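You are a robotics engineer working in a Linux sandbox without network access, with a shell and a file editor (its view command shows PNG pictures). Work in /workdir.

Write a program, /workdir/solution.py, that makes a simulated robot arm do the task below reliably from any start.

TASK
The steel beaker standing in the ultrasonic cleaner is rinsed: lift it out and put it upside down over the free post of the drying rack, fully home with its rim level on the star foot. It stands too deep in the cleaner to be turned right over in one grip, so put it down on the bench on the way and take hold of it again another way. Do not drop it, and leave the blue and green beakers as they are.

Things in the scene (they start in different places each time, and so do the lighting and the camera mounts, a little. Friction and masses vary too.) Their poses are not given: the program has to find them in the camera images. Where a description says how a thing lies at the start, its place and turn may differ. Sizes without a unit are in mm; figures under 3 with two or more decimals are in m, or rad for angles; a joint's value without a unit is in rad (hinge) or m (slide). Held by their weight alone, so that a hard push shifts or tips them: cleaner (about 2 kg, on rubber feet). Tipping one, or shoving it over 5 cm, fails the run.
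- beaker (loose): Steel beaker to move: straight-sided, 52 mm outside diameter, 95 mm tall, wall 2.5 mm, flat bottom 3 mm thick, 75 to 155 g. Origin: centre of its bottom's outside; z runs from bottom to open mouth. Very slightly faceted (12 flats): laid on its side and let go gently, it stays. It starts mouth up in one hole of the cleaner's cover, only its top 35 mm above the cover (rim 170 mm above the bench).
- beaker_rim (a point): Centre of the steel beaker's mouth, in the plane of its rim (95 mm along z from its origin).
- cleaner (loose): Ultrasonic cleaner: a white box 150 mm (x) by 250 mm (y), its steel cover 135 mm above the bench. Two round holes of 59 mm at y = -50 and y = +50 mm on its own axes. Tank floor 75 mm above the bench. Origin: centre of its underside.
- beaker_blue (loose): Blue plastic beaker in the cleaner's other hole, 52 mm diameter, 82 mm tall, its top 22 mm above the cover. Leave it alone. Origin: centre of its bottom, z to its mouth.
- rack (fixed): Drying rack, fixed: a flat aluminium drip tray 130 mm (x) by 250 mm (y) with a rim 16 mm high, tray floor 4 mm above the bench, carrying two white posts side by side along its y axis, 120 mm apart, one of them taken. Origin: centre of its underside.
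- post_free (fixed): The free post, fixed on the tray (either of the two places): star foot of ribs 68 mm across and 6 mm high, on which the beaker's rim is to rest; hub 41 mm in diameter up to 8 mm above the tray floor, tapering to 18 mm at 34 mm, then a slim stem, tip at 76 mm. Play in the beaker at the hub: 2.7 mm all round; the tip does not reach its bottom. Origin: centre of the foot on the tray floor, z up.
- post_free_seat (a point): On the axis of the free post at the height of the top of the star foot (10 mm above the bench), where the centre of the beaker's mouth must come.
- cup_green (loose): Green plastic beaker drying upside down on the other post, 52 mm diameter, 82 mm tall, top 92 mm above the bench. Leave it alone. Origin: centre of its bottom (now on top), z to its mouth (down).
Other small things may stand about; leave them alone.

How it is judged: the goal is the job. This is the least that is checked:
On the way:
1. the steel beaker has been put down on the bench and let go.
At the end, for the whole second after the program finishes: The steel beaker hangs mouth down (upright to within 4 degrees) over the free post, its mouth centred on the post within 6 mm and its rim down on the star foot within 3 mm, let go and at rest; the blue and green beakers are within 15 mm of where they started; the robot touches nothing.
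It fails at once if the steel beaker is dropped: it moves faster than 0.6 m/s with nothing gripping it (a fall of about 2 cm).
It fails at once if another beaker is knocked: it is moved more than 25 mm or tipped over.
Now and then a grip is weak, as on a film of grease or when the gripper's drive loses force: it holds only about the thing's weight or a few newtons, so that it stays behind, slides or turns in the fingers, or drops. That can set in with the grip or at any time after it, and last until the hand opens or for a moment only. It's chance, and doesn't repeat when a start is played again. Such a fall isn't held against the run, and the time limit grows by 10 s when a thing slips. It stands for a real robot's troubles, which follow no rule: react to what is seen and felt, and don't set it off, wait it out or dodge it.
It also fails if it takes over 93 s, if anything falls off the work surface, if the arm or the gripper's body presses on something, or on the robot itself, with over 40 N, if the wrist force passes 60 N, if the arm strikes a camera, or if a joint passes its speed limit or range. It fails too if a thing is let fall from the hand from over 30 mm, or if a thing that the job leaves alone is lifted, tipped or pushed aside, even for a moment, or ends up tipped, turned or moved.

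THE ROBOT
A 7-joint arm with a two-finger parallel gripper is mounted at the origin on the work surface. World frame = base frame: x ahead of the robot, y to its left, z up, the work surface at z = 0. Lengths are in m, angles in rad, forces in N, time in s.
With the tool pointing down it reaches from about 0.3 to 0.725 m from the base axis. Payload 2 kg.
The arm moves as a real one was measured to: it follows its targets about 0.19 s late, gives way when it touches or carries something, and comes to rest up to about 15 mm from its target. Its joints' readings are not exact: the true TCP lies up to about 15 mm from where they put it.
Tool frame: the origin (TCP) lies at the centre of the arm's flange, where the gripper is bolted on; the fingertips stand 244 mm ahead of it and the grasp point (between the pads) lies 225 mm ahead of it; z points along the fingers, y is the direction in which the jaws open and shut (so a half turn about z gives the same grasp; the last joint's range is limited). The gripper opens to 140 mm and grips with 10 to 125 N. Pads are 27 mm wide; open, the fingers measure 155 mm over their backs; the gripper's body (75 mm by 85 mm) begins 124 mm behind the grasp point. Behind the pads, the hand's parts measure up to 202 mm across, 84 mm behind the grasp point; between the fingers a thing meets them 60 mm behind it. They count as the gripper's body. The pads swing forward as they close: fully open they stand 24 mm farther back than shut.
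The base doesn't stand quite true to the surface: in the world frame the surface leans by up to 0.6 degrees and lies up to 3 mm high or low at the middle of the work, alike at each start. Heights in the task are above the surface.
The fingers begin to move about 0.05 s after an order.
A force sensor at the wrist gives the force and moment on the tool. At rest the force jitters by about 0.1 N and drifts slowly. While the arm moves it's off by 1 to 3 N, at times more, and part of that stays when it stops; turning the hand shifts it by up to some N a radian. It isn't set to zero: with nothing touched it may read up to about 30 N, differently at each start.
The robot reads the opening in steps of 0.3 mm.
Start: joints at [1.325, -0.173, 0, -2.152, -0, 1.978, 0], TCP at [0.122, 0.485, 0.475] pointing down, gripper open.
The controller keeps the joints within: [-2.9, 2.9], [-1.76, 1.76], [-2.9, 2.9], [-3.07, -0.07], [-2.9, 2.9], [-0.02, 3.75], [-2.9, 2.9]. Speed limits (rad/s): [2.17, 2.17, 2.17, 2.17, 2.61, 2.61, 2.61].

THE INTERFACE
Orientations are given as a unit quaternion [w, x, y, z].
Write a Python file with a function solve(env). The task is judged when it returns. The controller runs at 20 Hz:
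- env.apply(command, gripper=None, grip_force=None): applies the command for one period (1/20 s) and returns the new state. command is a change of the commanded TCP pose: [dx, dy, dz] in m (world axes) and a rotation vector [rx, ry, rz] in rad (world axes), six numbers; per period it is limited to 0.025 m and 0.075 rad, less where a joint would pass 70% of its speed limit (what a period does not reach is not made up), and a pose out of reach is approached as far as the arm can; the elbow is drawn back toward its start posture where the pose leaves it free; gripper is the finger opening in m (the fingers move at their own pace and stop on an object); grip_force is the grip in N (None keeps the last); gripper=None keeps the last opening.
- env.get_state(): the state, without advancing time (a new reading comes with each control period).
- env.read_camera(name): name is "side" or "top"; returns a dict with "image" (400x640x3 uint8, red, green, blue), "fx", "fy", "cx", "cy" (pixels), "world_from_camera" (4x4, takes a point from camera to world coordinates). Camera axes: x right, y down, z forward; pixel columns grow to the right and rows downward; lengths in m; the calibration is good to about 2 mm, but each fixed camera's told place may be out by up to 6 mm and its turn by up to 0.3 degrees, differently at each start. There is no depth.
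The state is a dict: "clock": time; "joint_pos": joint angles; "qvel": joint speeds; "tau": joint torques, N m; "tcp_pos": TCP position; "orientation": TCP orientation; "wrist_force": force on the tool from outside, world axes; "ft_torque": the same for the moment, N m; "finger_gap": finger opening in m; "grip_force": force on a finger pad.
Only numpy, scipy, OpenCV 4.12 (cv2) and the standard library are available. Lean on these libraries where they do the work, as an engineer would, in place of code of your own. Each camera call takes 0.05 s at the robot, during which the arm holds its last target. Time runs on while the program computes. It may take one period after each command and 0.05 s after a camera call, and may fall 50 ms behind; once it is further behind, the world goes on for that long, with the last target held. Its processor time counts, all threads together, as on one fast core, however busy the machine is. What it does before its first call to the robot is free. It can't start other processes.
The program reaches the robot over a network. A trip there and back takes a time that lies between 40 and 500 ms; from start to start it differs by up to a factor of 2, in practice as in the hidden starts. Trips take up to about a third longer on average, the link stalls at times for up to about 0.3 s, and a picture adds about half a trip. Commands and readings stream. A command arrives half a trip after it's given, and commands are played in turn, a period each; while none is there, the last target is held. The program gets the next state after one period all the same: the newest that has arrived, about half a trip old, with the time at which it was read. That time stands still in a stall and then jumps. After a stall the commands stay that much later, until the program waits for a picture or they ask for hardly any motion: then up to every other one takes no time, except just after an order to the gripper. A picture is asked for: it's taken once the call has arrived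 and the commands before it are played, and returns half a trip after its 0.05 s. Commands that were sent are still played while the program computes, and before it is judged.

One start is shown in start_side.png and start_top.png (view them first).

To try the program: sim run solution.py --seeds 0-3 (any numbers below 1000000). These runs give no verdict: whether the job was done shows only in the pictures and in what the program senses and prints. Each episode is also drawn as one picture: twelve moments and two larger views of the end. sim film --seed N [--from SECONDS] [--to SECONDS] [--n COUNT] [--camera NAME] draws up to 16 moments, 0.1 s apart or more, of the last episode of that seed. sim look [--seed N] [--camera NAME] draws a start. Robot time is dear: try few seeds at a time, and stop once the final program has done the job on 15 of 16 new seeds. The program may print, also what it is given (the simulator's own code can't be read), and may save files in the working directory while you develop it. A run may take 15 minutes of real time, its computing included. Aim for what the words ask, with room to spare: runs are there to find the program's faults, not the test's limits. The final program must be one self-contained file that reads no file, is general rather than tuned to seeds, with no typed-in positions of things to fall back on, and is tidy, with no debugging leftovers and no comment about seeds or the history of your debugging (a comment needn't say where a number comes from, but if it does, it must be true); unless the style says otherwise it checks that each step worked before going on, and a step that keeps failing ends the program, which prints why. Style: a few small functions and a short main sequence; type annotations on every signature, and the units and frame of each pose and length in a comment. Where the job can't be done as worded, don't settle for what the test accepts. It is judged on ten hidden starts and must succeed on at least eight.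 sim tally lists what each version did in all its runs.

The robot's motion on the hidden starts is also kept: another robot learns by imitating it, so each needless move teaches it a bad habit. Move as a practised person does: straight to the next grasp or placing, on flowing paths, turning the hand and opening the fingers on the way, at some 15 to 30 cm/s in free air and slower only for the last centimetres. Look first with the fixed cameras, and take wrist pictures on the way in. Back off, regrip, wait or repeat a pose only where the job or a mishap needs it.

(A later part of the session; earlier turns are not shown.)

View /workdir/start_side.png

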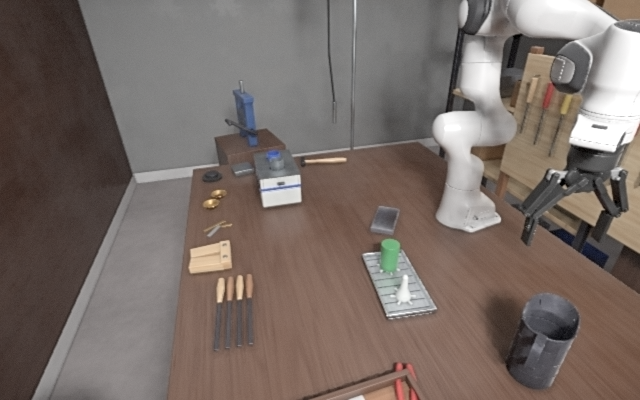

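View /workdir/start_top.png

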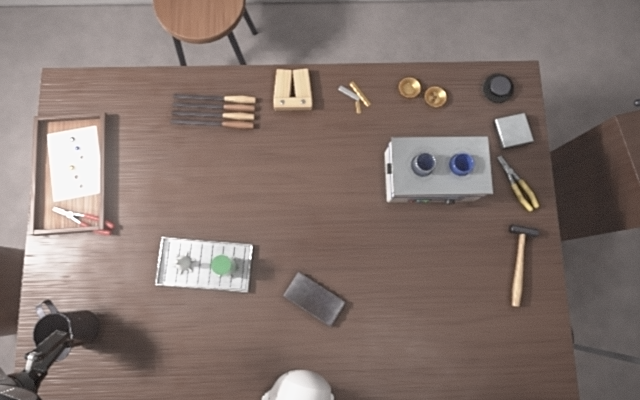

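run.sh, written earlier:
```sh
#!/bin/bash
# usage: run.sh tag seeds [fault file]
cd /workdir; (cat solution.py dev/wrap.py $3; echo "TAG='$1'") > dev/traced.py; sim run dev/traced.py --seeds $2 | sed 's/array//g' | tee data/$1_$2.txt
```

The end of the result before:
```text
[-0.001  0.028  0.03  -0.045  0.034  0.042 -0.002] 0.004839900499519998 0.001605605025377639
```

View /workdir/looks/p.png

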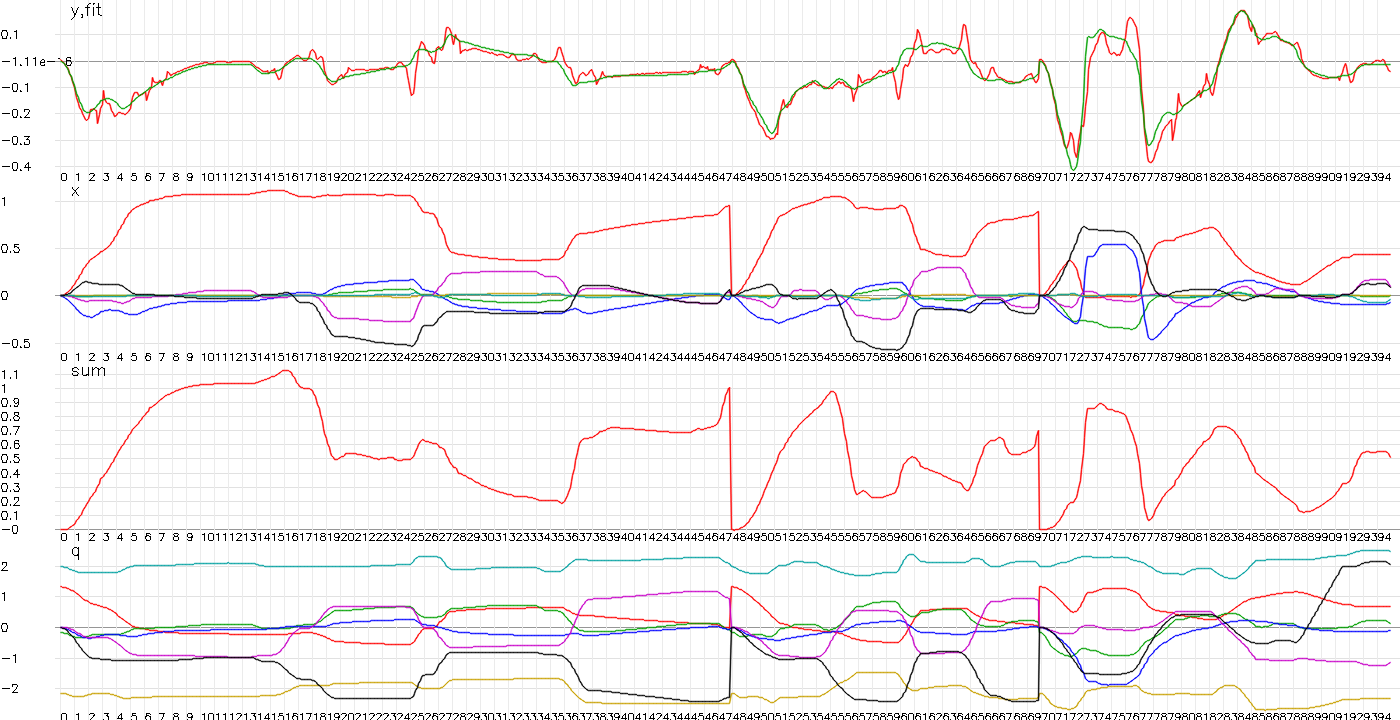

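```bash
cd /workdir; cat > dev/ed.py <<'E'
class Ed:
    def __enter__(s):s.s=open('/workdir/solution.py').read();return s
    def __exit__(s,t,*a):
        if t is None:open('/workdir/solution.py','w').write(s.s)
    def rep(s,a,b):
        assert s.s.count(a)==1,(s.s.count(a),a);s.s=s.s.replace(a,b)
    def span(s,a,z,b):
        assert s.s.count(a)==1,(s.s.count(a),a);i=s.s.index(a);j=s.s.index(z,i+1);s.s=s.s[:i]+b+s.s[j:]
E
PYTHONPATH=dev python - <<'E'
from ed import Ed
with Ed() as e:
    e.rep("HAND_LENGTH = 0.225 ","REST_POSTURE = np.array([1.325, -0.173, 0, -2.152, 0, 1.978, 0])\nHAND_LENGTH = 0.225 ")
    e.rep("FINGER_AXIS = np.array([0.0, 0.0, 1.0])   # hand frame\n","FINGER_AXIS = np.array([0.0, 0.0, 1.0])   # hand frame\nPOINT_DOWN = Rotation.from_rotvec(np.pi * JAW_AXIS)\n")
    e.span("def leaning(","def side_grips","")
    e.rep("def circle(",'''def leaning(yaw: Array, lean: Array) -> Rotation:
    """The hand pointing down with its jaws along `yaw`, then turned by `lean` about them (rad)."""
    return Rotation.from_euler("ZY", np.column_stack([yaw - np.pi / 2, lean])) * POINT_DOWN


def part_way(start: Pose, end: Pose, share: Array | float) -> Pose:
    """Poses at a `share` of the way: straight but for skirting the base, the jaws kept level."""
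    first, last = ((pose.rot * POINT_DOWN).as_euler("ZYX") for pose in (start, end))
    angles = first + share * ((last - first + np.pi) % (2 * np.pi) - np.pi)
    pos = start.pos + share * (end.pos - start.pos)
    out, *ends = (np.linalg.norm(p[..., :2], axis=-1, keepdims=True) for p in (pos, start.pos, end.pos))
    pos[..., :2] *= np.maximum(np.minimum(np.minimum(*ends), 0.45) / out, 1)
    return Pose(pos, Rotation.from_euler("ZYX", angles) * POINT_DOWN)


def circle(''')
    e.span("def reach(","def arm_spheres",'''def hand_poses(frames: Array) -> Pose:
    rot = Rotation.from_matrix(frames[:, -1, :3, :3])
    return Pose(frames[:, -1, :3, 3] + rot.apply(HAND_LENGTH * FINGER_AXIS), rot)


def reach(joints: Array, goals: Pose) -> tuple[Array, Array]:
    """The postures (rad) that the goals lead to from `joints`, and which stay well within range."""
    joints = np.broadcast_to(joints, (len(goals.pos), 7))
    start, in_range = hand_poses(link_frames(joints)), True
    for share in np.minimum(np.arange(1, 12) / 9, 1):
        frames = link_frames(joints)
        axes, origins = frames[:, :, :3, 2], frames[:, :, :3, 3]
        hand, aim = hand_poses(frames), part_way(start, goals, share)
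        error = np.hstack([aim.pos - hand.pos, (aim.rot * hand.rot.inv()).as_rotvec()])
        columns = np.concatenate([np.cross(axes, hand.pos[:, None] - origins), axes], axis=2)
        jacobian = columns.transpose(0, 2, 1)
        pull = (0.2 * (REST_POSTURE - joints) * (0, 1, 1, 1, 1, 1, 0))[..., None]
        rest = np.linalg.solve(jacobian @ columns + 1e-3 * np.eye(6), error[..., None] - jacobian @ pull)
        joints = joints + (pull + columns @ rest)[..., 0]
        in_range &= np.minimum(joints - JOINT_MIN, JOINT_MAX - joints).min(axis=1) > 0.1 + 0.15 * share
    elbow_bent = joints[:, 3] < -0.9
    return joints, (np.linalg.norm(error, axis=1) < 0.01) & in_range & elbow_bent


''')
    e.rep("    cost = 0.6 * np.linalg.norm(postures - joints, axis=1)\n","    turn = (hands.rot * hand_poses(link_frames(np.atleast_2d(joints))).rot.inv()).magnitude()\n    cost = 0.5 * np.linalg.norm(postures - joints, axis=1) + turn\n")
    e.span("    share = np.linspace(0, 1, 21)","        centres, radii = hand_spheres(path",'''    share = np.linspace(0, 1, 21)[:, None]
    flat = part_way(start, end, share)
    for rise in np.arange(0, 0.2, 0.01):
        path = Pose(flat.pos + 4 * rise * share * (1 - share) * UP, flat.rot)
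''')
    e.span("    turns = Rotation.concatenate","\n\n# ------",'''    positions = make_interp_spline(times, [pose.pos for pose in poses], k=1)(ticks)
    quats = Slerp(times, Rotation.concatenate([pose.rot for pose in poses]))(ticks).as_quat()
    quats *= np.sign(quats @ quats[len(quats) // 2])[:, None]
    track = convolve1d(np.hstack([positions, quats]), window / window.sum(), axis=0, mode="nearest")
    return Pose(track[1:, :3], Rotation.from_quat(track[1:, 3:]))
''')
    e.span('''        """Fresh views''',"        return [View(shot",'''        """Fresh views, taken once the arm has caught up with its commands."""
        for _ in range(LAG - 1):
            self.step(self.aim, free=False)
        shots = [self.env.read_camera(name) for name in cameras]
        self.step(self.aim, free=False)
''')
    e.rep("        arm.offset += sight * error / sight[2]\n","        arm.offset += sight * error / sight[2]\n        arm.trim[2] = 0.0  # friction no longer holds the hand up once it stops sinking\n")
    e.rep("grips = side_grips(beaker.centre, rot)","grips = side_grips(at_height(beaker.centre, scene.floor(beaker.centre) + RADIUS), rot)")
    e.rep("[0.025, 0.025, 0.001, 0.3], 600","[0.025, 0.025, 0.01, 0.3], 800")
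    e.rep("0.07 * hand.rot.apply(FINGER_AXIS), hand.rot).raised(0.04)","0.1 * hand.rot.apply(FINGER_AXIS), hand.rot).raised(0.02)")
    e.rep("0.025 if beside else 0.048","0.03 if beside else 0.048")
E
python dev/t2.py
cat > dev/t4.py <<'E'
# match of the true pose against matches where the beaker is not
import sys;sys.path.insert(0,'.')
from solution import *;import pickle,re
np.set_printoptions(precision=2,suppress=True,linewidth=200)
names=[]
for a in sys.argv[1:]:names+=re.findall(r'saved (\S+)',open(a).read())
for name in names:
    r=pickle.load(open(f'data/{name}.pkl','rb'));V=lambda i:View(r['shots'][i][1],r['shift'] if r['shots'][i][0]=='side' else 0.)
    st=dict(top=V(0),side=V(1));done=set()
    for kind,n,k,p,a,g,q in r['ev']:
        if kind!='b' or n in done:continue
        done.add(n);vs=[V(i).compared_with(st[r['shots'][i][0]],r['shots'][i][2]['joint_pos']) for i in range(n-k,n)]
        f=lambda c:fit_beaker(vs,Beaker(c,a),c,UP,[.025,.025,.01,.3],800)[1]
        print(name,n,round(f(p),2),np.array([beaker_match([v],Beaker(p[None],a[None]))[0] for v in vs]),np.array([f(p+.11*heading(y)) for y in np.arange(8)*np.pi/4]))
E
python dev/t4.py data/a_0-1.txt
```

```text
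0 0.26 0.13 [y -15 c 7.2 g 43 v 37 m0.77] [y  15 c 2.9 g 48 v 64 m0.49] [y  15 c 2.8 g 81 v 65 m1.08] [y  15 c 7.3 g 55 v 12 m0.48]
1 0.23 0.14 [y  15 c 7.9 g 38 v 32 m0.82] [y  30 c 3.8 g 46 v  2 m0.28] [y  30 c 3.0 g107 v 81 m0.82] [y   0 c 8.2 g 27 v 27 m0.59]
2 0.20 0.13 [y   0 c 7.3 g 43 v 37 m0.89] [y  15 c 4.9 g 23 v 68 m0.67] [y  15 c 4.8 g 25 v 65 m1.03] [y  15 c 6.7 g 55 v 32 m0.59]
3 0.20 0.14 [y   0 c 7.4 g 43 v 36 m0.88] [y  15 c 3.2 g 47 v 28 m0.28] [y  15 c 3.0 g 55 v 77 m0.83] [y-120 c 7.9 g 54 v 60 m0.88]
4 0.21 0.14 [y -15 c 7.5 g 43 v 33 m1.23] [y -30 c 2.9 g 45 v 59 m0.40] [y -30 c 3.0 g 59 v 70 m1.11] [y  15 c 6.6 g 55 v 53 m0.70]
5 0.21 0.15 [y -15 c 7.1 g 50 v 50 m1.24] [y   0 c 2.8 g 50 v 48 m0.34] [y   0 c 2.9 g 57 v 75 m1.03] [y   0 c 7.8 g 26 v 20 m0.91]
6 0.22 0.15 [y -15 c 6.9 g 50 v 54 m0.94] [y -30 c 3.6 g 33 v 47 m0.31] [y -30 c 3.2 g 53 v 69 m1.08] [y  15 c 6.6 g 51 v 49 m0.77]
7 0.23 0.15 [y -30 c 7.7 g 37 v 34 m0.97] [y  15 c 2.9 g 54 v 72 m0.40] [y  15 c 2.9 g 54 v 58 m0.83] [y   0 c 7.0 g 54 v 35 m0.48]
8 0.17 0.12 [y -30 c 7.0 g 50 v 49 m0.92] [y  15 c 2.9 g 57 v 59 m0.41] [y  15 c 2.9 g 57 v 65 m0.95] [y  15 c 6.9 g 56 v 13 m0.51]
9 0.14 0.12 [y -15 c 7.0 g 50 v 54 m1.13] [y  15 c 3.3 g 33 v 57 m0.60] [y  15 c 2.8 g 45 v 73 m1.05] [y -15 c 7.1 g 54 v 35 m0.41]
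10 0.16 0.13 [y -30 c 7.4 g 43 v 39 m1.19] [y  15 c 2.7 g 63 v 69 m0.43] [y  15 c 2.9 g 78 v 62 m0.89] [y  15 c 6.2 g 56 v 48 m0.75]
11 0.17 0.13 [y -30 c 6.9 g 50 v 53 m0.83] [y   0 c 2.9 g 48 v 69 m0.56] [y   0 c 2.7 g 60 v 64 m1.08] [y  15 c 7.2 g 55 v 19 m0.41]
12 0.18 0.12 [y -30 c 7.3 g 43 v 48 m1.17] [y -30 c 2.8 g 52 v 66 m0.34] [y -30 c 3.0 g 57 v 60 m1.06] [y  15 c 6.7 g 55 v 51 m0.54]
13 0.15 0.14 [y   0 c 7.4 g 43 v 35 m1.18] [y -15 c 2.8 g 52 v 52 m0.40] [y -15 c 3.0 g 50 v 75 m1.12] [y   0 c 7.5 g 55 v 11 m0.51]
14 0.17 0.14 [y -15 c 7.2 g 50 v 57 m1.12] [y -15 c 2.8 g 52 v 56 m0.40] [y -15 c 3.0 g 44 v 73 m1.16] [y-105 c 7.7 g 40 v 59 m0.85]
15 0.21 0.15 [y -30 c 7.1 g 50 v 48 m1.12] [y   0 c 2.7 g 58 v 70 m0.67] [y   0 c 2.6 g 52 v 64 m0.97] [y  15 c 6.6 g 54 v 45 m0.44]
16 0.22 0.15 [y -15 c 7.2 g 43 v 45 m1.16] [y -30 c 4.5 g 25 v 64 m0.28] [y -30 c 3.0 g 56 v 49 m0.99] [y   0 c 6.2 g 56 v 48 m0.59]
17 0.21 0.13 [y -15 c 7.2 g 50 v 41 m1.27] [y   0 c 2.6 g 48 v 66 m0.62] [y   0 c 2.7 g 58 v 68 m1.03] [y  15 c 6.5 g 55 v 47 m0.76]
18 0.22 0.13 [y -15 c 7.0 g 50 v 55 m1.02] [y   0 c 3.3 g 36 v 53 m0.69] [y   0 c 2.8 g 46 v 78 m0.73] [y   0 c 6.9 g 55 v 35 m0.50]
19 0.23 0.15 [y -15 c 6.9 g 50 v 54 m0.76] [y  15 c 3.0 g 50 v 69 m0.54] [y  15 c 2.9 g 44 v 61 m1.14] [y-120 c 7.9 g 50 v 66 m0.98]
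20 0.22 0.14 [y -15 c 7.0 g 50 v 47 m0.77] [y   0 c 2.9 g 75 v 66 m0.67] [y   0 c 2.6 g 46 v 68 m0.92] [y  15 c 6.8 g 54 v 32 m0.65]
21 0.21 0.13 [y -15 c 7.1 g 50 v 53 m1.26] [y   0 c 2.6 g 61 v 53 m0.63] [y   0 c 2.8 g 49 v 78 m0.88] [y-135 c 8.1 g 55 v 77 m0.59]
22 0.22 0.14 [y -30 c 7.0 g 50 v 48 m0.84] [y -15 c 2.8 g 52 v 68 m0.67] [y -15 c 2.6 g 51 v 67 m0.85] [y   0 c 8.4 g 26 v 21 m0.71]
23 0.21 0.15 [y -15 c 7.3 g 42 v 50 m1.25] [y  15 c 3.8 g 28 v 61 m0.69] [y  15 c 2.8 g 43 v 73 m0.94] [y   0 c 6.3 g 54 v 43 m0.46]
a_7616 5 0.4 [0.45 0.35] [0.04 0.04 0.08 0.03 0.02 0.1  0.22 0.17]
a_7616 7 0.49 [0.54 0.44] [0.12 0.06 0.1  0.03 0.01 0.13 0.3  0.18]
a_7616 10 0.27 [0.15 0.38] [0.05 0.06 0.05 0.05 0.03 0.06 0.11 0.05]
a_7616 12 0.27 [0.23 0.3 ] [0.09 0.03 0.06 0.04 0.01 0.03 0.06 0.05]
a_90217 5 0.26 [0.02 0.5 ] [0.04 0.06 0.04 0.1  0.07 0.09 0.11 0.09]
a_90217 7 0.28 [0.07 0.49] [0.04 0.07 0.07 0.11 0.06 0.09 0.11 0.08]
a_90217 10 0.37 [0.38 0.37] [0.01 0.04 0.06 0.06 0.07 0.05 0.05 0.01]
a_90217 12 0.2 [0.16 0.25] [0.01 0.02 0.08 0.1  0.08 0.09 0.04 0.01]
```

```bash
cd /workdir; PYTHONPATH=dev python - <<'E'
from ed import Ed
with Ed() as e:
    e.rep('''earlier: "View", joints: Array) -> "View":
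        """This view, counting as new no edge of `earlier` nor of the arm at `joints` (rad)."""''','''earlier: "View", hidden: Array) -> "View":
        """This view, counting as new no edge of `earlier` and none in the `hidden` pixels."""''')
    e.rep("* ~self.arm_mask(joints)","* ~hidden")
    e.span("    def arm_mask(","        centres, radii = arm_spheres(joints[None])",'''    def finger_mask(self, hand: Pose, gap: float, zoom: int = 1) -> Array:
        """The pixels of the fingers, `gap` m apart, in a picture enlarged `zoom` times."""
        mask = np.zeros(np.multiply(self.image.shape[:2], zoom), np.uint8)
        for box in finger_boxes(gap):
            corners = zoom * self.project(hand.pos + hand.rot.apply(box))
            cv2.fillConvexPoly(mask, cv2.convexHull(corners.round().astype(np.int32)), 1)
        return mask

    def robot_mask(self, joints: Array, hand: Pose, gap: float) -> Array:
        """Which pixels the robot covers in the posture `joints` (rad), its fingers `gap` m apart."""
        mask = cv2.dilate(self.finger_mask(hand, gap), np.ones((5, 5)))
''')
    e.span("    mask = np.zeros(np.multiply(top.image","    outline = [top.locate(contour","    contours, _ = cv2.findContours(top.finger_mask(hand, gap, zoom), cv2.RETR_EXTERNAL, cv2.CHAIN_APPROX_NONE)\n")
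    e.span("        return [View(shot, scene.start","\n\n# -----",'''        views = [View(shot, scene.start[name].shift) for name, shot in zip(cameras, shots)]
        return [view.compared_with(scene.start[name], view.robot_mask(self.joints, self.hand, self.gap))
                for name, view in zip(cameras, views)]
''')
    e.rep("SEEN, CLEARLY_SEEN = 0.2, 0.4 ","SEEN, CLEARLY_SEEN = 0.14, 0.3")
E
dev/run.sh b 1-5; python dev/show.py data/b_1-5.txt
```

View /workdir/looks/z.png

View /workdir/looks/p.png

```text
seed 1: ran (26.6 s, 0.42 s of it while the program computed)
  peaks (forces smoothed over 0.04 s; joint_speed as a share of its limit): {'wrist_N': 8.01, 'joint_speed': 0.69}
  printed:
      0.4 hole [ 0.565 -0.269  0.075] seat [0.546 0.216 0.01 ] side [-7.2 -4.  -4.8] 0.57
      4.4 fingers [0. 0. 0.] 0.09
      5.6 touch_down True err [ 2.3 -1.8  3.4] [-0.4  0.5  0.3] off [0. 0. 0.]
      6.5 held [23.4 -0.  24.9] [-0.712  0.    -0.702] gap 48.0 off [ 0.8 -0.7 -3.4] q [ 0.   0.1 -0.2 -2.3 -1.2  2.4 -1.1]
      6.6 choose_bench_placing (([0.359, 0.303, 0.026]), ([ 0.5  , -0.866, -0.   ]), ([0.866, 0.5  , 0.   ])) 0.15
     10.8   fit [0.341 0.309 0.088] [-10.9  10.4  -5.1] [-1.7] 0.26
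     10.9   fit [0.339 0.306 0.086] [-12.2   7.5  -7.6] [-1.7] 0.28
     12.2 touch_down True err [-0.  -0.7  1.7] [0.1 0.2 0.1] off [-2.5 -2.8 -3.4]
     13.1   fit [0.368 0.307 0.021] [ 8.6  4.3 -4.8] [3.1] 0.44
     15.7 fingers [0. 0. 0.] 0.08
     17.2 touch_down True err [ 2.1 -2.  -5.9] [-0.6 -0.4  0.3] off [-2.5 -2.8 -3.4]
     18.0 held [-9.9 -0.  12.6] [-0.704  0.     0.711] gap 49.6 off [-2.9 -4.4  2.5] q [ 1.2  0.5 -0.1 -2.1 -0.7  2.  -0.5]
     18.0 choose_post_placing (([0.546, 0.216, 0.058]), ([-0., -0., -1.]), ([1., 0., 0.])) 0.01
     21.1   fit [0.534 0.226 0.147] [-6.4  9.3 -6.6] [2.1] 0.26
     21.2   fit [0.535 0.227 0.144] [-5.9  9.7 -8.8] [2.1] 0.27
     23.2 slide_home True err [ 0.7 -2.4 -2.6] [ 0.4  0.2 -0. ] off [-9.3 -4.4  2.6]
     25.2   fit [0.548 0.216 0.057] [ 2.   0.1 -0.4] [0.2] 0.26
    The beaker hangs on the post.
    saved b_90217
seed 2: ran (26.67 s, 0.35 s of it while the program computed)
  peaks (forces smoothed over 0.04 s; joint_speed as a share of its limit): {'wrist_N': 7.9, 'joint_speed': 0.43}
  printed:
      0.4 hole [ 0.546 -0.308  0.075] seat [0.535 0.214 0.01 ] side [ -4.2 -12.8  -2.4] 0.59
      4.5 fingers [0. 0. 0.] 0.02
      5.7 touch_down True err [ 2.6 -2.3  4.6] [-0.4  0.6  0.3] off [0. 0. 0.]
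      6.6 held [23.1 -0.  25. ] [-0.712  0.    -0.703] gap 49.0 off [ 1.  -1.2 -4.6] q [ 0.1  0.2 -0.3 -2.1 -1.   2.2 -1.1]
      6.7 choose_bench_placing (([0.669, 0.04 , 0.026]), ([ 0.259, -0.966, -0.   ]), ([0.966, 0.259, 0.   ])) 0.13
     10.4   fit [0.667 0.053 0.097] [-2.5 12.7  3.2] [1.4] 0.32
     12.1 touch_down True err [ 0.4  0.6 -3.3] [0.1 0.1 0. ] off [ 1.9 -0.9 -4.6]
     13.1   fit [0.676 0.04  0.024] [ 7.5 -0.5 -1.8] [0.5] 0.43
     15.6 fingers [0. 0. 0.] 0.07
     17.0 touch_down True err [-2.3 -3.  -3.1] [-1.1  0.3 -0.5] off [ 1.9 -0.9 -4.6]
     17.8 held [-9.1 -0.   7.5] [-0.693  0.     0.721] gap 49.6 off [ 1.  -1.1 -1.5] q [ 0.6  0.8 -0.3 -1.6 -0.7  2.1 -1. ]
     17.8 choose_post_placing (([0.535, 0.214, 0.058]), ([-0., -0., -1.]), ([0.966, 0.259, 0.   ])) 0.01
     20.8   fit [0.543 0.218 0.159] [2.4 5.7 3.3] [0.1] 0.18
     20.9   fit [0.542 0.22  0.158] [2.3 7.4 2.6] [1.1] 0.19
     23.2 slide_home True err [ 0.7 -0.9 -4.8] [ 0.4  0.1 -0.2] off [ 4.7 -0.1 -1.5]
     25.3   fit [0.537 0.216 0.057] [ 2.4  2.5 -0.8] [0.] 0.25
    The beaker hangs on the post.
    saved b_1673
seed 3: ran (27.86 s, 0.37 s of it while the program computed)
  peaks (forces smoothed over 0.04 s; joint_speed as a share of its limit): {'wrist_N': 7.88, 'joint_speed': 0.7}
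  printed:
      0.4 hole [ 0.519 -0.296  0.075] seat [0.568 0.308 0.01 ] side [ -2.3 -24.6 -14.7] 0.55
      4.4 fingers [0. 0. 0.] 0.08
      5.6 touch_down True err [ 2.3 -2.   4.3] [-0.4  0.6  0.3] off [0. 0. 0.]
      6.5 held [21.9 -0.  25.8] [-0.71   0.    -0.704] gap 49.0 off [ 0.8 -1.  -4.3] q [ 0.   0.1 -0.2 -2.2 -1.   2.2 -1.1]
      6.6 choose_bench_placing (([0.369, 0.221, 0.026]), ([ 0.259, -0.966, -0.   ]), ([0.966, 0.259, 0.   ])) 0.14
     10.6   fit [0.356 0.224 0.1  ] [-2.6  4.4  4.9] [0.7] 0.23
     10.7   fit [0.354 0.228 0.097] [-4.6  8.4 -2. ] [7.1] 0.23
     12.4 touch_down True err [ 1.2  0.2 -5. ] [0.1 0.1 0.1] off [-0.6 -1.4 -4.3]
     13.2   fit [0.372 0.223 0.027] [3.6 1.7 0.8] [-0.4] 0.36
     15.8 fingers [0. 0. 0.] 0.14
     17.3 touch_down True err [ 1.7 -1.8 -6.7] [-1.  -0.3  0. ] off [-0.6 -1.4 -4.3]
     18.2 held [-14.3  -0.    7.1] [-0.697  0.     0.717] gap 49.9 off [-0.9 -2.8  2.5] q [ 1.   0.5  0.  -2.1 -0.6  1.9 -0.4]
     18.2 choose_post_placing (([0.568, 0.308, 0.058]), ([-0., -0., -1.]), ([-0.5  , -0.866,  0.   ])) 0.01
     22.3   fit [0.568 0.303 0.16 ] [-1.6 -1.4  4.2] [0.7] 0.15
     22.3   fit [0.569 0.302 0.159] [-1.2 -2.   3.3] [2.8] 0.15
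     24.5 slide_home True err [2.7 1.9 0.6] [-0.2 -0.8  0. ] off [-1.9 -4.7  2.5]
     26.5   fit [0.57  0.308 0.055] [ 1.9  0.4 -3. ] [-0.2] 0.25
    The beaker hangs on the post.
    saved b_14707
seed 4: ran (27.72 s, 0.44 s of it while the program computed)
  peaks (forces smoothed over 0.04 s; joint_speed as a share of its limit): {'wrist_N': 8.36, 'joint_speed': 0.52}
  printed:
      0.4 hole [ 0.535 -0.446  0.075] seat [0.623 0.193 0.01 ] side [-6.2 -9.2  1.7] 0.54
      5.2 fingers [-13.9   6.7   0. ] 0.14
      6.2 touch_down True err [-2.2 -0.2  7.9] [0.3 1.  0.5] off [-13.9   6.7   0. ]
      7.1 held [24.  -0.  24.3] [-0.712 -0.    -0.702] gap 49.6 off [-12.2   3.8  -7.9] q [-0.1  0.5 -0.4 -1.8 -0.8  2.2 -1.3]
      7.2 choose_bench_placing (([ 0.63 , -0.013,  0.026]), ([ 0.259, -0.966, -0.   ]), ([0.966, 0.259, 0.   ])) 0.12
     11.1   fit [ 0.64 -0.01  0.1 ] [3.6 7.6 7.6] [0.7] 0.21
     11.2   fit [ 0.646 -0.011  0.093] [ 6.  16.8 24.6] [-43.7] 0.19
     13.0 touch_down True err [ 0.4  0.9 -2.9] [ 0.3 -0.  -0. ] off [-6.8  5.3 -7.9]
     13.9   fit [ 0.628 -0.016  0.025] [-2.1 -3.3 -1.2] [-0.2] 0.36
     16.4 fingers [0. 0. 0.] 0.06
     17.9 touch_down True err [-0.6 -1.9 -7.1] [-0.8  0.2 -0.4] off [-6.8  5.3 -7.9]
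     18.8 held [-9.6 -0.   7.1] [-0.696  0.     0.719] gap 49.6 off [-8.7  5.1 -0.8] q [ 0.5  0.6 -0.3 -1.9 -0.9  2.2 -0.9]
     18.8 choose_post_placing (([0.623, 0.193, 0.058]), ([-0., -0., -1.]), ([0.966, 0.259, 0.   ])) 0.01
     21.7   fit [0.624 0.189 0.16 ] [-1.2 -2.3  7.5] [0.3] 0.14
     21.8   fit [0.624 0.189 0.16 ] [-1.1 -2.3  7.5] [0.2] 0.15
     24.3 slide_home True err [ 0.5  0.6 -6.2] [ 0.8  0.1 -0.3] off [-10.4   4.7  -0.8]
     26.4   fit [0.626 0.193 0.06 ] [3.3 0.6 2.3] [0.2] 0.22
    The beaker hangs on the post.
    saved b_91290
seed 5: ran (27.13 s, 0.39 s of it while the program computed)
  peaks (forces smoothed over 0.04 s; joint_speed as a share of its limit): {'wrist_N': 8.44, 'joint_speed': 0.7}
  printed:
      0.4 hole [ 0.56  -0.279  0.075] seat [0.642 0.314 0.01 ] side [ -2.1 -14.7  -8.3] 0.59
      4.4 fingers [0. 0. 0.] 0.13
      5.6 touch_down True err [ 2.6 -1.9  5.4] [-0.3  0.7  0.3] off [0. 0. 0.]
      6.5 held [20.8 -0.  26.8] [-0.709  0.    -0.705] gap 49.3 off [ 1.3 -1.3 -5.4] q [ 0.2  0.4 -0.3 -1.9 -0.7  2.  -1. ]
      6.6 choose_bench_placing (([0.459, 0.103, 0.026]), ([-0., -1., -0.]), ([1., 0., 0.])) 0.13
     10.2   fit [0.45  0.109 0.093] [-2.3 10.1  4. ] [-0.1] 0.27
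     10.3   fit [0.451 0.109 0.094] [-1.8 10.   6.3] [-2.] 0.27
     11.9 touch_down True err [ 0.6  0.9 -1.9] [0.3 0.2 0.2] off [-1.1 -1.3 -5.4]
     12.8   fit [0.462 0.102 0.026] [ 2.8 -0.1 -0.2] [0.7] 0.46
     15.3 fingers [0. 0. 0.] 0.11
     16.8 touch_down True err [ 1.9 -2.3 -6.8] [-0.8 -0.1  0.2] off [-1.1 -1.3 -5.4]
     17.7 held [-13.9  -0.    8.6] [-0.702  0.     0.712] gap 49.9 off [-1.9 -2.   1.4] q [ 0.7  0.5 -0.1 -2.  -0.6  1.9 -0.5]
     17.7 choose_post_placing (([0.642, 0.314, 0.058]), ([-0., -0., -1.]), ([-0.5  , -0.866,  0.   ])) 0.01
     21.6   fit [0.635 0.318 0.157] [-5.2  3.9  2.8] [0.6] 0.16
     21.7   fit [0.636 0.318 0.157] [-5.   4.4  3.2] [1.2] 0.16
     23.8 slide_home True err [2.  3.4 3.3] [-0.1 -0.6  0.1] off [-1.5 -1.1  1.4]
     25.8   fit [0.644 0.311 0.058] [ 1.5 -2.6  0.2] [-0.] 0.25
    The beaker hangs on the post.
    saved b_124
seed 1 drawn, picture: /workdir/pics/film_9_1.png
seed 2 drawn, picture: /workdir/pics/film_9_2.png
seed 3 drawn, picture: /workdir/pics/film_9_3.png
seed 4 drawn, picture: /workdir/pics/film_9_4.png
seed 5 drawn, picture: /workdir/pics/film_9_5.png
5 run
```

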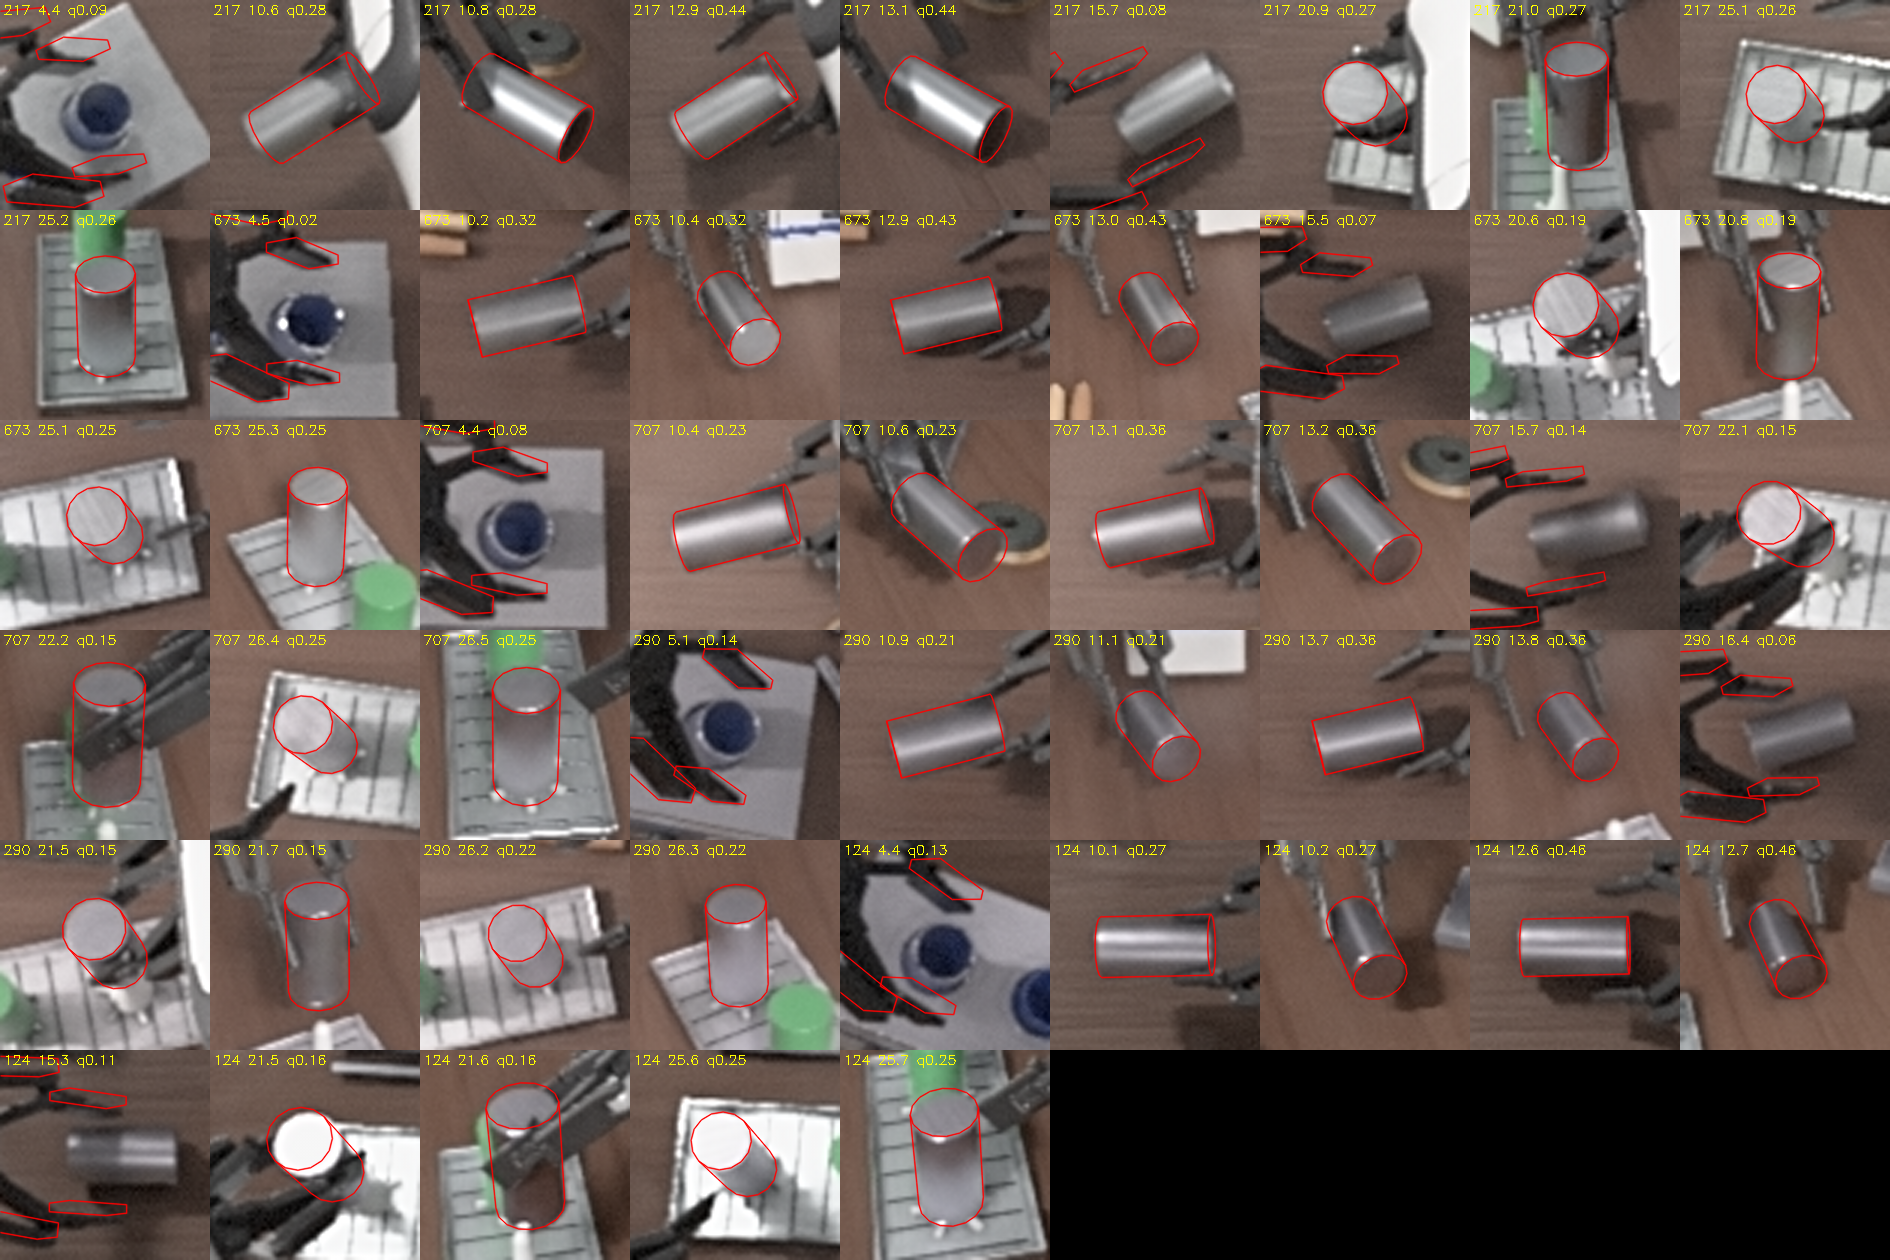

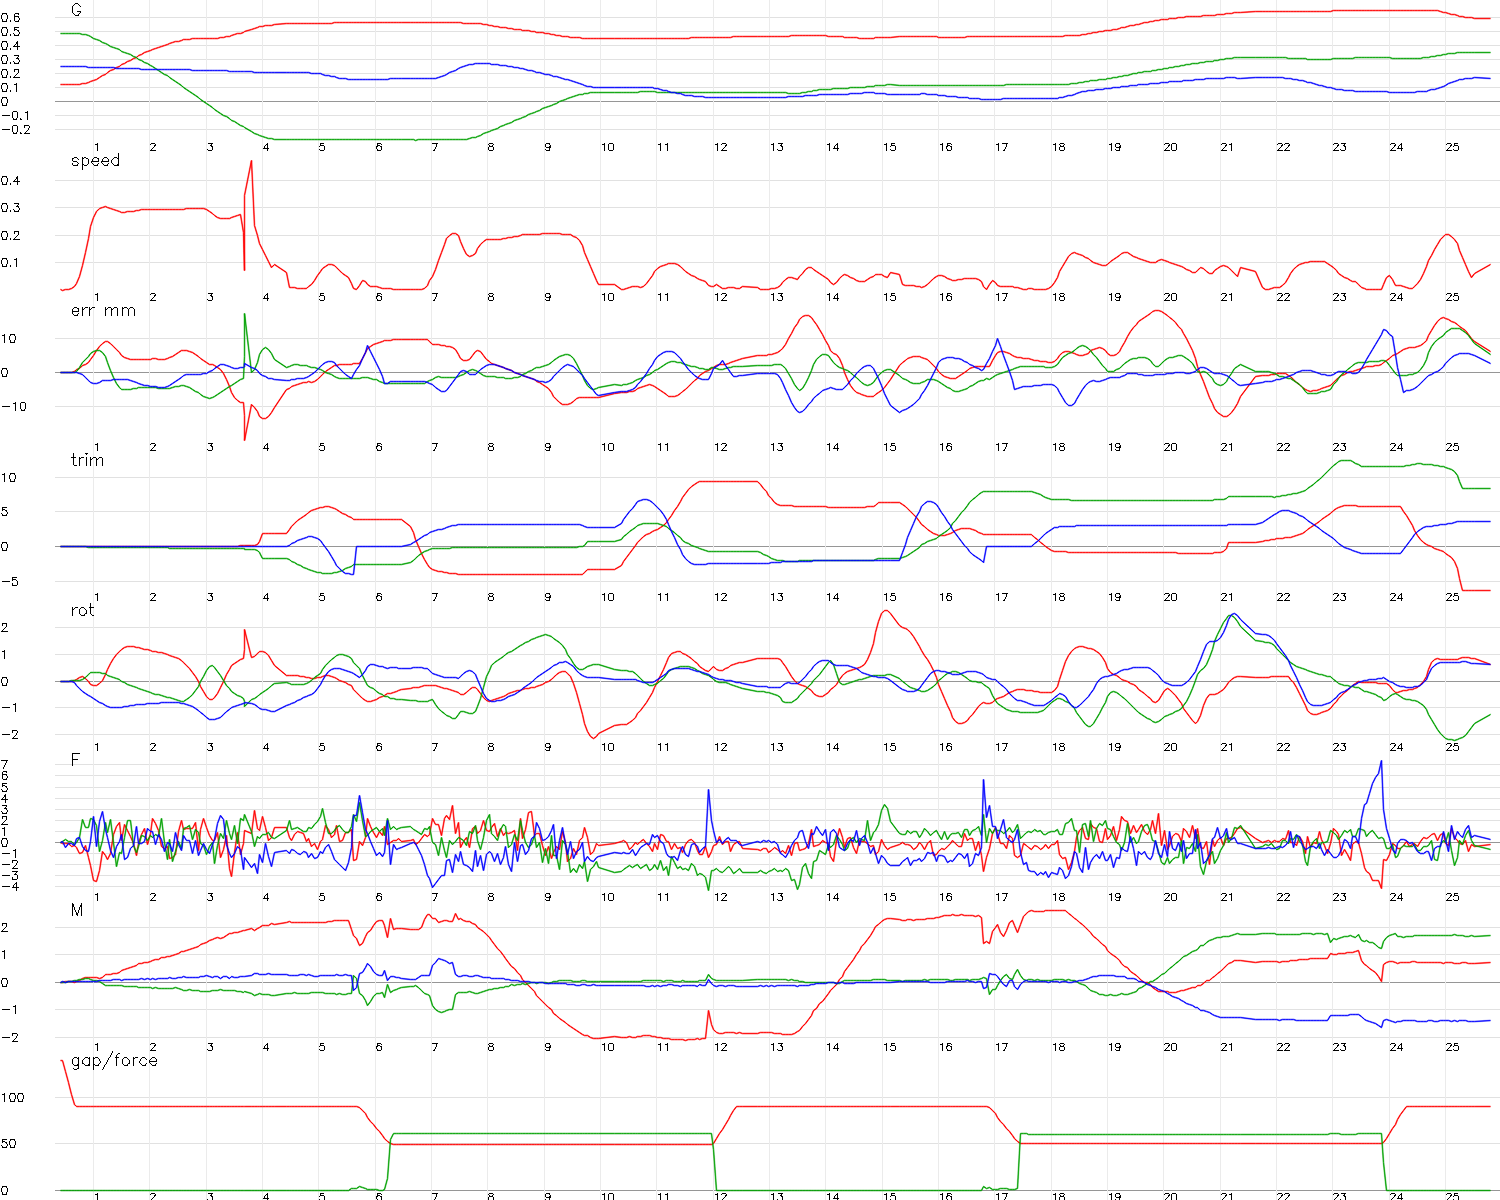

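```bash
cd /workdir; PYTHONPATH=dev python - <<'E'
from ed import Ed
with Ed() as e:
    e.span("    def robot_mask(","        centres, radii = arm_spheres(joints[None])",'''    def arm_mask(self, joints: Array) -> Array:
        """The pixels of the arm and the hand's body in the posture `joints` (rad)."""
        mask = np.zeros(self.image.shape[:2], np.uint8)
''')
    e.rep("int(size) + 2, 1, -1)\n        return mask > 0","int(size), 1, -1)\n        return mask")
    e.span("    def compared_with(","    def project(",'''    def ignore_unchanged(self, earlier: "View") -> None:
        """Stop counting as new the edges that `earlier` has too."""
        now, change = (cv2.transform(np.abs(slopes), np.ones((1, 4)))
                       for slopes in (self.slopes, self.slopes - earlier.slopes))
        self.new_slopes = self.new_slopes * np.minimum(change / (now + 1e-6), 1)[..., None] ** 2

    def ignore(self, mask: Array) -> None:
        """Stop counting as new the edges in and around `mask`."""
        self.new_slopes[cv2.dilate(mask, np.ones((5, 5))) > 0] = 0

''')
    e.rep("self.new_slopes = self.slopes\n","self.new_slopes = self.slopes.copy()\n")
    e.span("        return [view.compared_with","\n\n# -----",'''        for name, view in zip(cameras, views):
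            view.ignore_unchanged(scene.start[name])
            view.ignore(view.arm_mask(self.joints))
        return views

    def look_past_fingers(self, scene: Scene) -> list[View]:
        views = self.look(scene)
        for view in views:
            view.ignore(view.finger_mask(self.hand, self.gap))
        return views
''')
    e.rep("see_resting(arm.look(scene), scene, guess)","see_resting(arm.look_past_fingers(scene), scene, guess)")
    e.rep("        views = arm.look(scene)\n","        views = arm.look_past_fingers(scene)\n")
    e.span("    side = View(side_shot)\n","    tops = [","")
    e.rep('View(side_shot, shift)}','View(side_shot, side_shift(View(side_shot), green))}')
    e.rep("def survey(",'''def side_shift(side: View, green: Array) -> Array:
    """Shift (m) of the side camera that makes it agree with the top one on the green beaker's top."""
    cup = Beaker(at_height(green[None], (SEAT_Z + GREEN_Z) / 2), UP[None])
    flanks_and_top = cylinder(cup, side.eye, GREEN_Z - SEAT_Z)[:3]
    across = null_space((side.eye - green)[None]).T
    shift, _ = best_fit(
        lambda p: side.match([line - (p @ across)[:, None] for line in flanks_and_top]), [0.03] * 2, 500)
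    return shift @ across


def survey(''')
    e.rep("from scipy.ndimage","from scipy.linalg import null_space\nfrom scipy.ndimage")
E
cat > dev/t5.py <<'E'
# replay the looks of recorded runs through the present code
import sys;sys.path.insert(0,'.')
from solution import *;import solution as S;from viz import *;import pickle,re
np.set_printoptions(precision=2,suppress=True,linewidth=200)
names=[];o=[];bf=S.best_fit;ctx={}
def w(*a):r=bf(*a);ctx['q']=r[1];ctx['p']=r[0];return r
S.best_fit=w
for a in sys.argv[1:]:names+=re.findall(r'saved (\S+)',open(a).read())
def hand(s):R=Rotation.from_quat(s['orientation'],scalar_first=True);return Pose(s['tcp_pos']+R.apply([0,0,.225]),R)
for name in names:
    r=pickle.load(open(f'data/{name}.pkl','rb'));sh=r['shots']
    class E:
        def read_camera(s,n):return sh[n=='side'][1]
    sc=survey(E());L=[l[3] for l in r['log']];qv=np.abs([s['qvel'] for s in L])/[2.17,2.17,2.17,2.17,2.61,2.61,2.61]
    print(name,'side',sc.start['side'].shift*1e3,round(ctx['q'],2),qv.max(0),L[qv.max(1).argmax()]['clock'])
    o.append(crop(sc.start['side'],sc.seat+[0,0,.04],circle(sc.seat[None],.034)+circle(sc.seat[None]+[0,0,.07],.002),(70,70),3))
    def V(i):
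        n,d,s=sh[i];v=View(d,sc.start[n].shift);v.ignore_unchanged(sc.start[n]);v.ignore(v.arm_mask(s['joint_pos']));return v
    done=set()
    for kind,n,k,p,a,g,q in r['ev']:
        if n in done:continue
        done.add(n);vs=[V(i) for i in range(n-k,n)];h=hand(sh[n-1][2])
        if kind=='f':
            d=finger_shift(vs[0],h,g);print('  fingers',d*1e3,round(ctx['q'],2))
            Ls=[cv2.convexHull(vs[0].project(h.pos+d+h.rot.apply(b)).astype(np.float32))[:,0] for b in finger_boxes(g)[[0,4,5,9]]];o.append(crop(vs[0],h.pos,[np.r_[l,l[:1]] for l in Ls],(70,70),3))
        elif sh[n-1][2]['finger_gap']<.06:
            b,q=fit_beaker(vs,Beaker(p,a),h.pos,h.rot.apply(JAW_AXIS),[.018,.018,.015,.08],600)
            rel=next(s for s in L if s['clock']>sh[n-1][2]['clock'] and s['finger_gap']>.053);rel=L[[id(x) for x in L].index(id(rel))-3]
            hb=b.in_hand(h);e=hb.in_world(hand(rel))
            print('  held',round(q,2),'angle',np.degrees(np.arctan2(hb.axis[0],hb.axis[2])).round(1),'at release',(e.centre+e.axis*LENGTH/2-sc.seat)*1e3 if e.axis[2]<-.7 else e.centre[2:]*1e3)
            for v in vs:o.append(crop(v,p,cylinder(Beaker(b.centre[None],b.axis[None]),v.eye),(70,70),3))
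sheet(o,7,'looks/z.png')
E
python dev/t5.py data/b_1-5.txt
```

View /workdir/looks/z.png

```text
b_90217 side [-7.39  1.73  0.05] 0.53 [0.28 0.27 0.13 0.26 0.63 0.37 0.69] 14.5333
  fingers [-11.99  12.92   0.  ] 0.25
  held 0.37 angle -135.9 at release [25.89]
  fingers [-10.66   1.69   0.  ] 0.27
  held 0.48 angle -42.9 at release [ 0.97 -1.26 -4.66]
b_1673 side [-2.33 -6.45  7.28] 0.42 [0.38 0.35 0.21 0.43 0.39 0.33 0.43] 14.65
  fingers [-1.33  5.02  0.  ] 0.27
  held 0.42 angle -132.9 at release [25.39]
  fingers [-2.77  4.96  0.  ] 0.28
  held 0.42 angle -44.3 at release [-0.51 -0.64 -0.58]
b_14707 side [ 0.98 -1.98  2.35] 0.48 [0.27 0.32 0.19 0.32 0.62 0.41 0.7 ] 14.35
  fingers [-5.12  1.22  0.  ] 0.31
  held 0.35 angle -135.7 at release [22.64]
  fingers [-7.38 -6.22  0.  ] 0.42
  held 0.41 angle -45.1 at release [-1.08  1.33 -3.75]
b_91290 side [-6.88 -5.98  7.61] 0.35 [0.38 0.36 0.21 0.46 0.47 0.37 0.52] 15.55
  fingers [-13.91  11.39   0.  ] 0.25
  held 0.34 angle -133.5 at release [28.04]
  fingers [-14.21   0.65   0.  ] 0.26
  held 0.42 angle -43.6 at release [ 0.95  0.45 -0.83]
b_124 side [-0.58 -2.32  2.96] 0.5 [0.27 0.28 0.13 0.29 0.63 0.38 0.7 ] 20.5583
  fingers [-8.08  8.82  0.  ] 0.3
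  held 0.39 angle -136.0 at release [27.59]
  fingers [-10.22  -1.49   0.  ] 0.35
  held 0.41 angle -41.2 at release [ 4.68 -0.62 -3.38]
```

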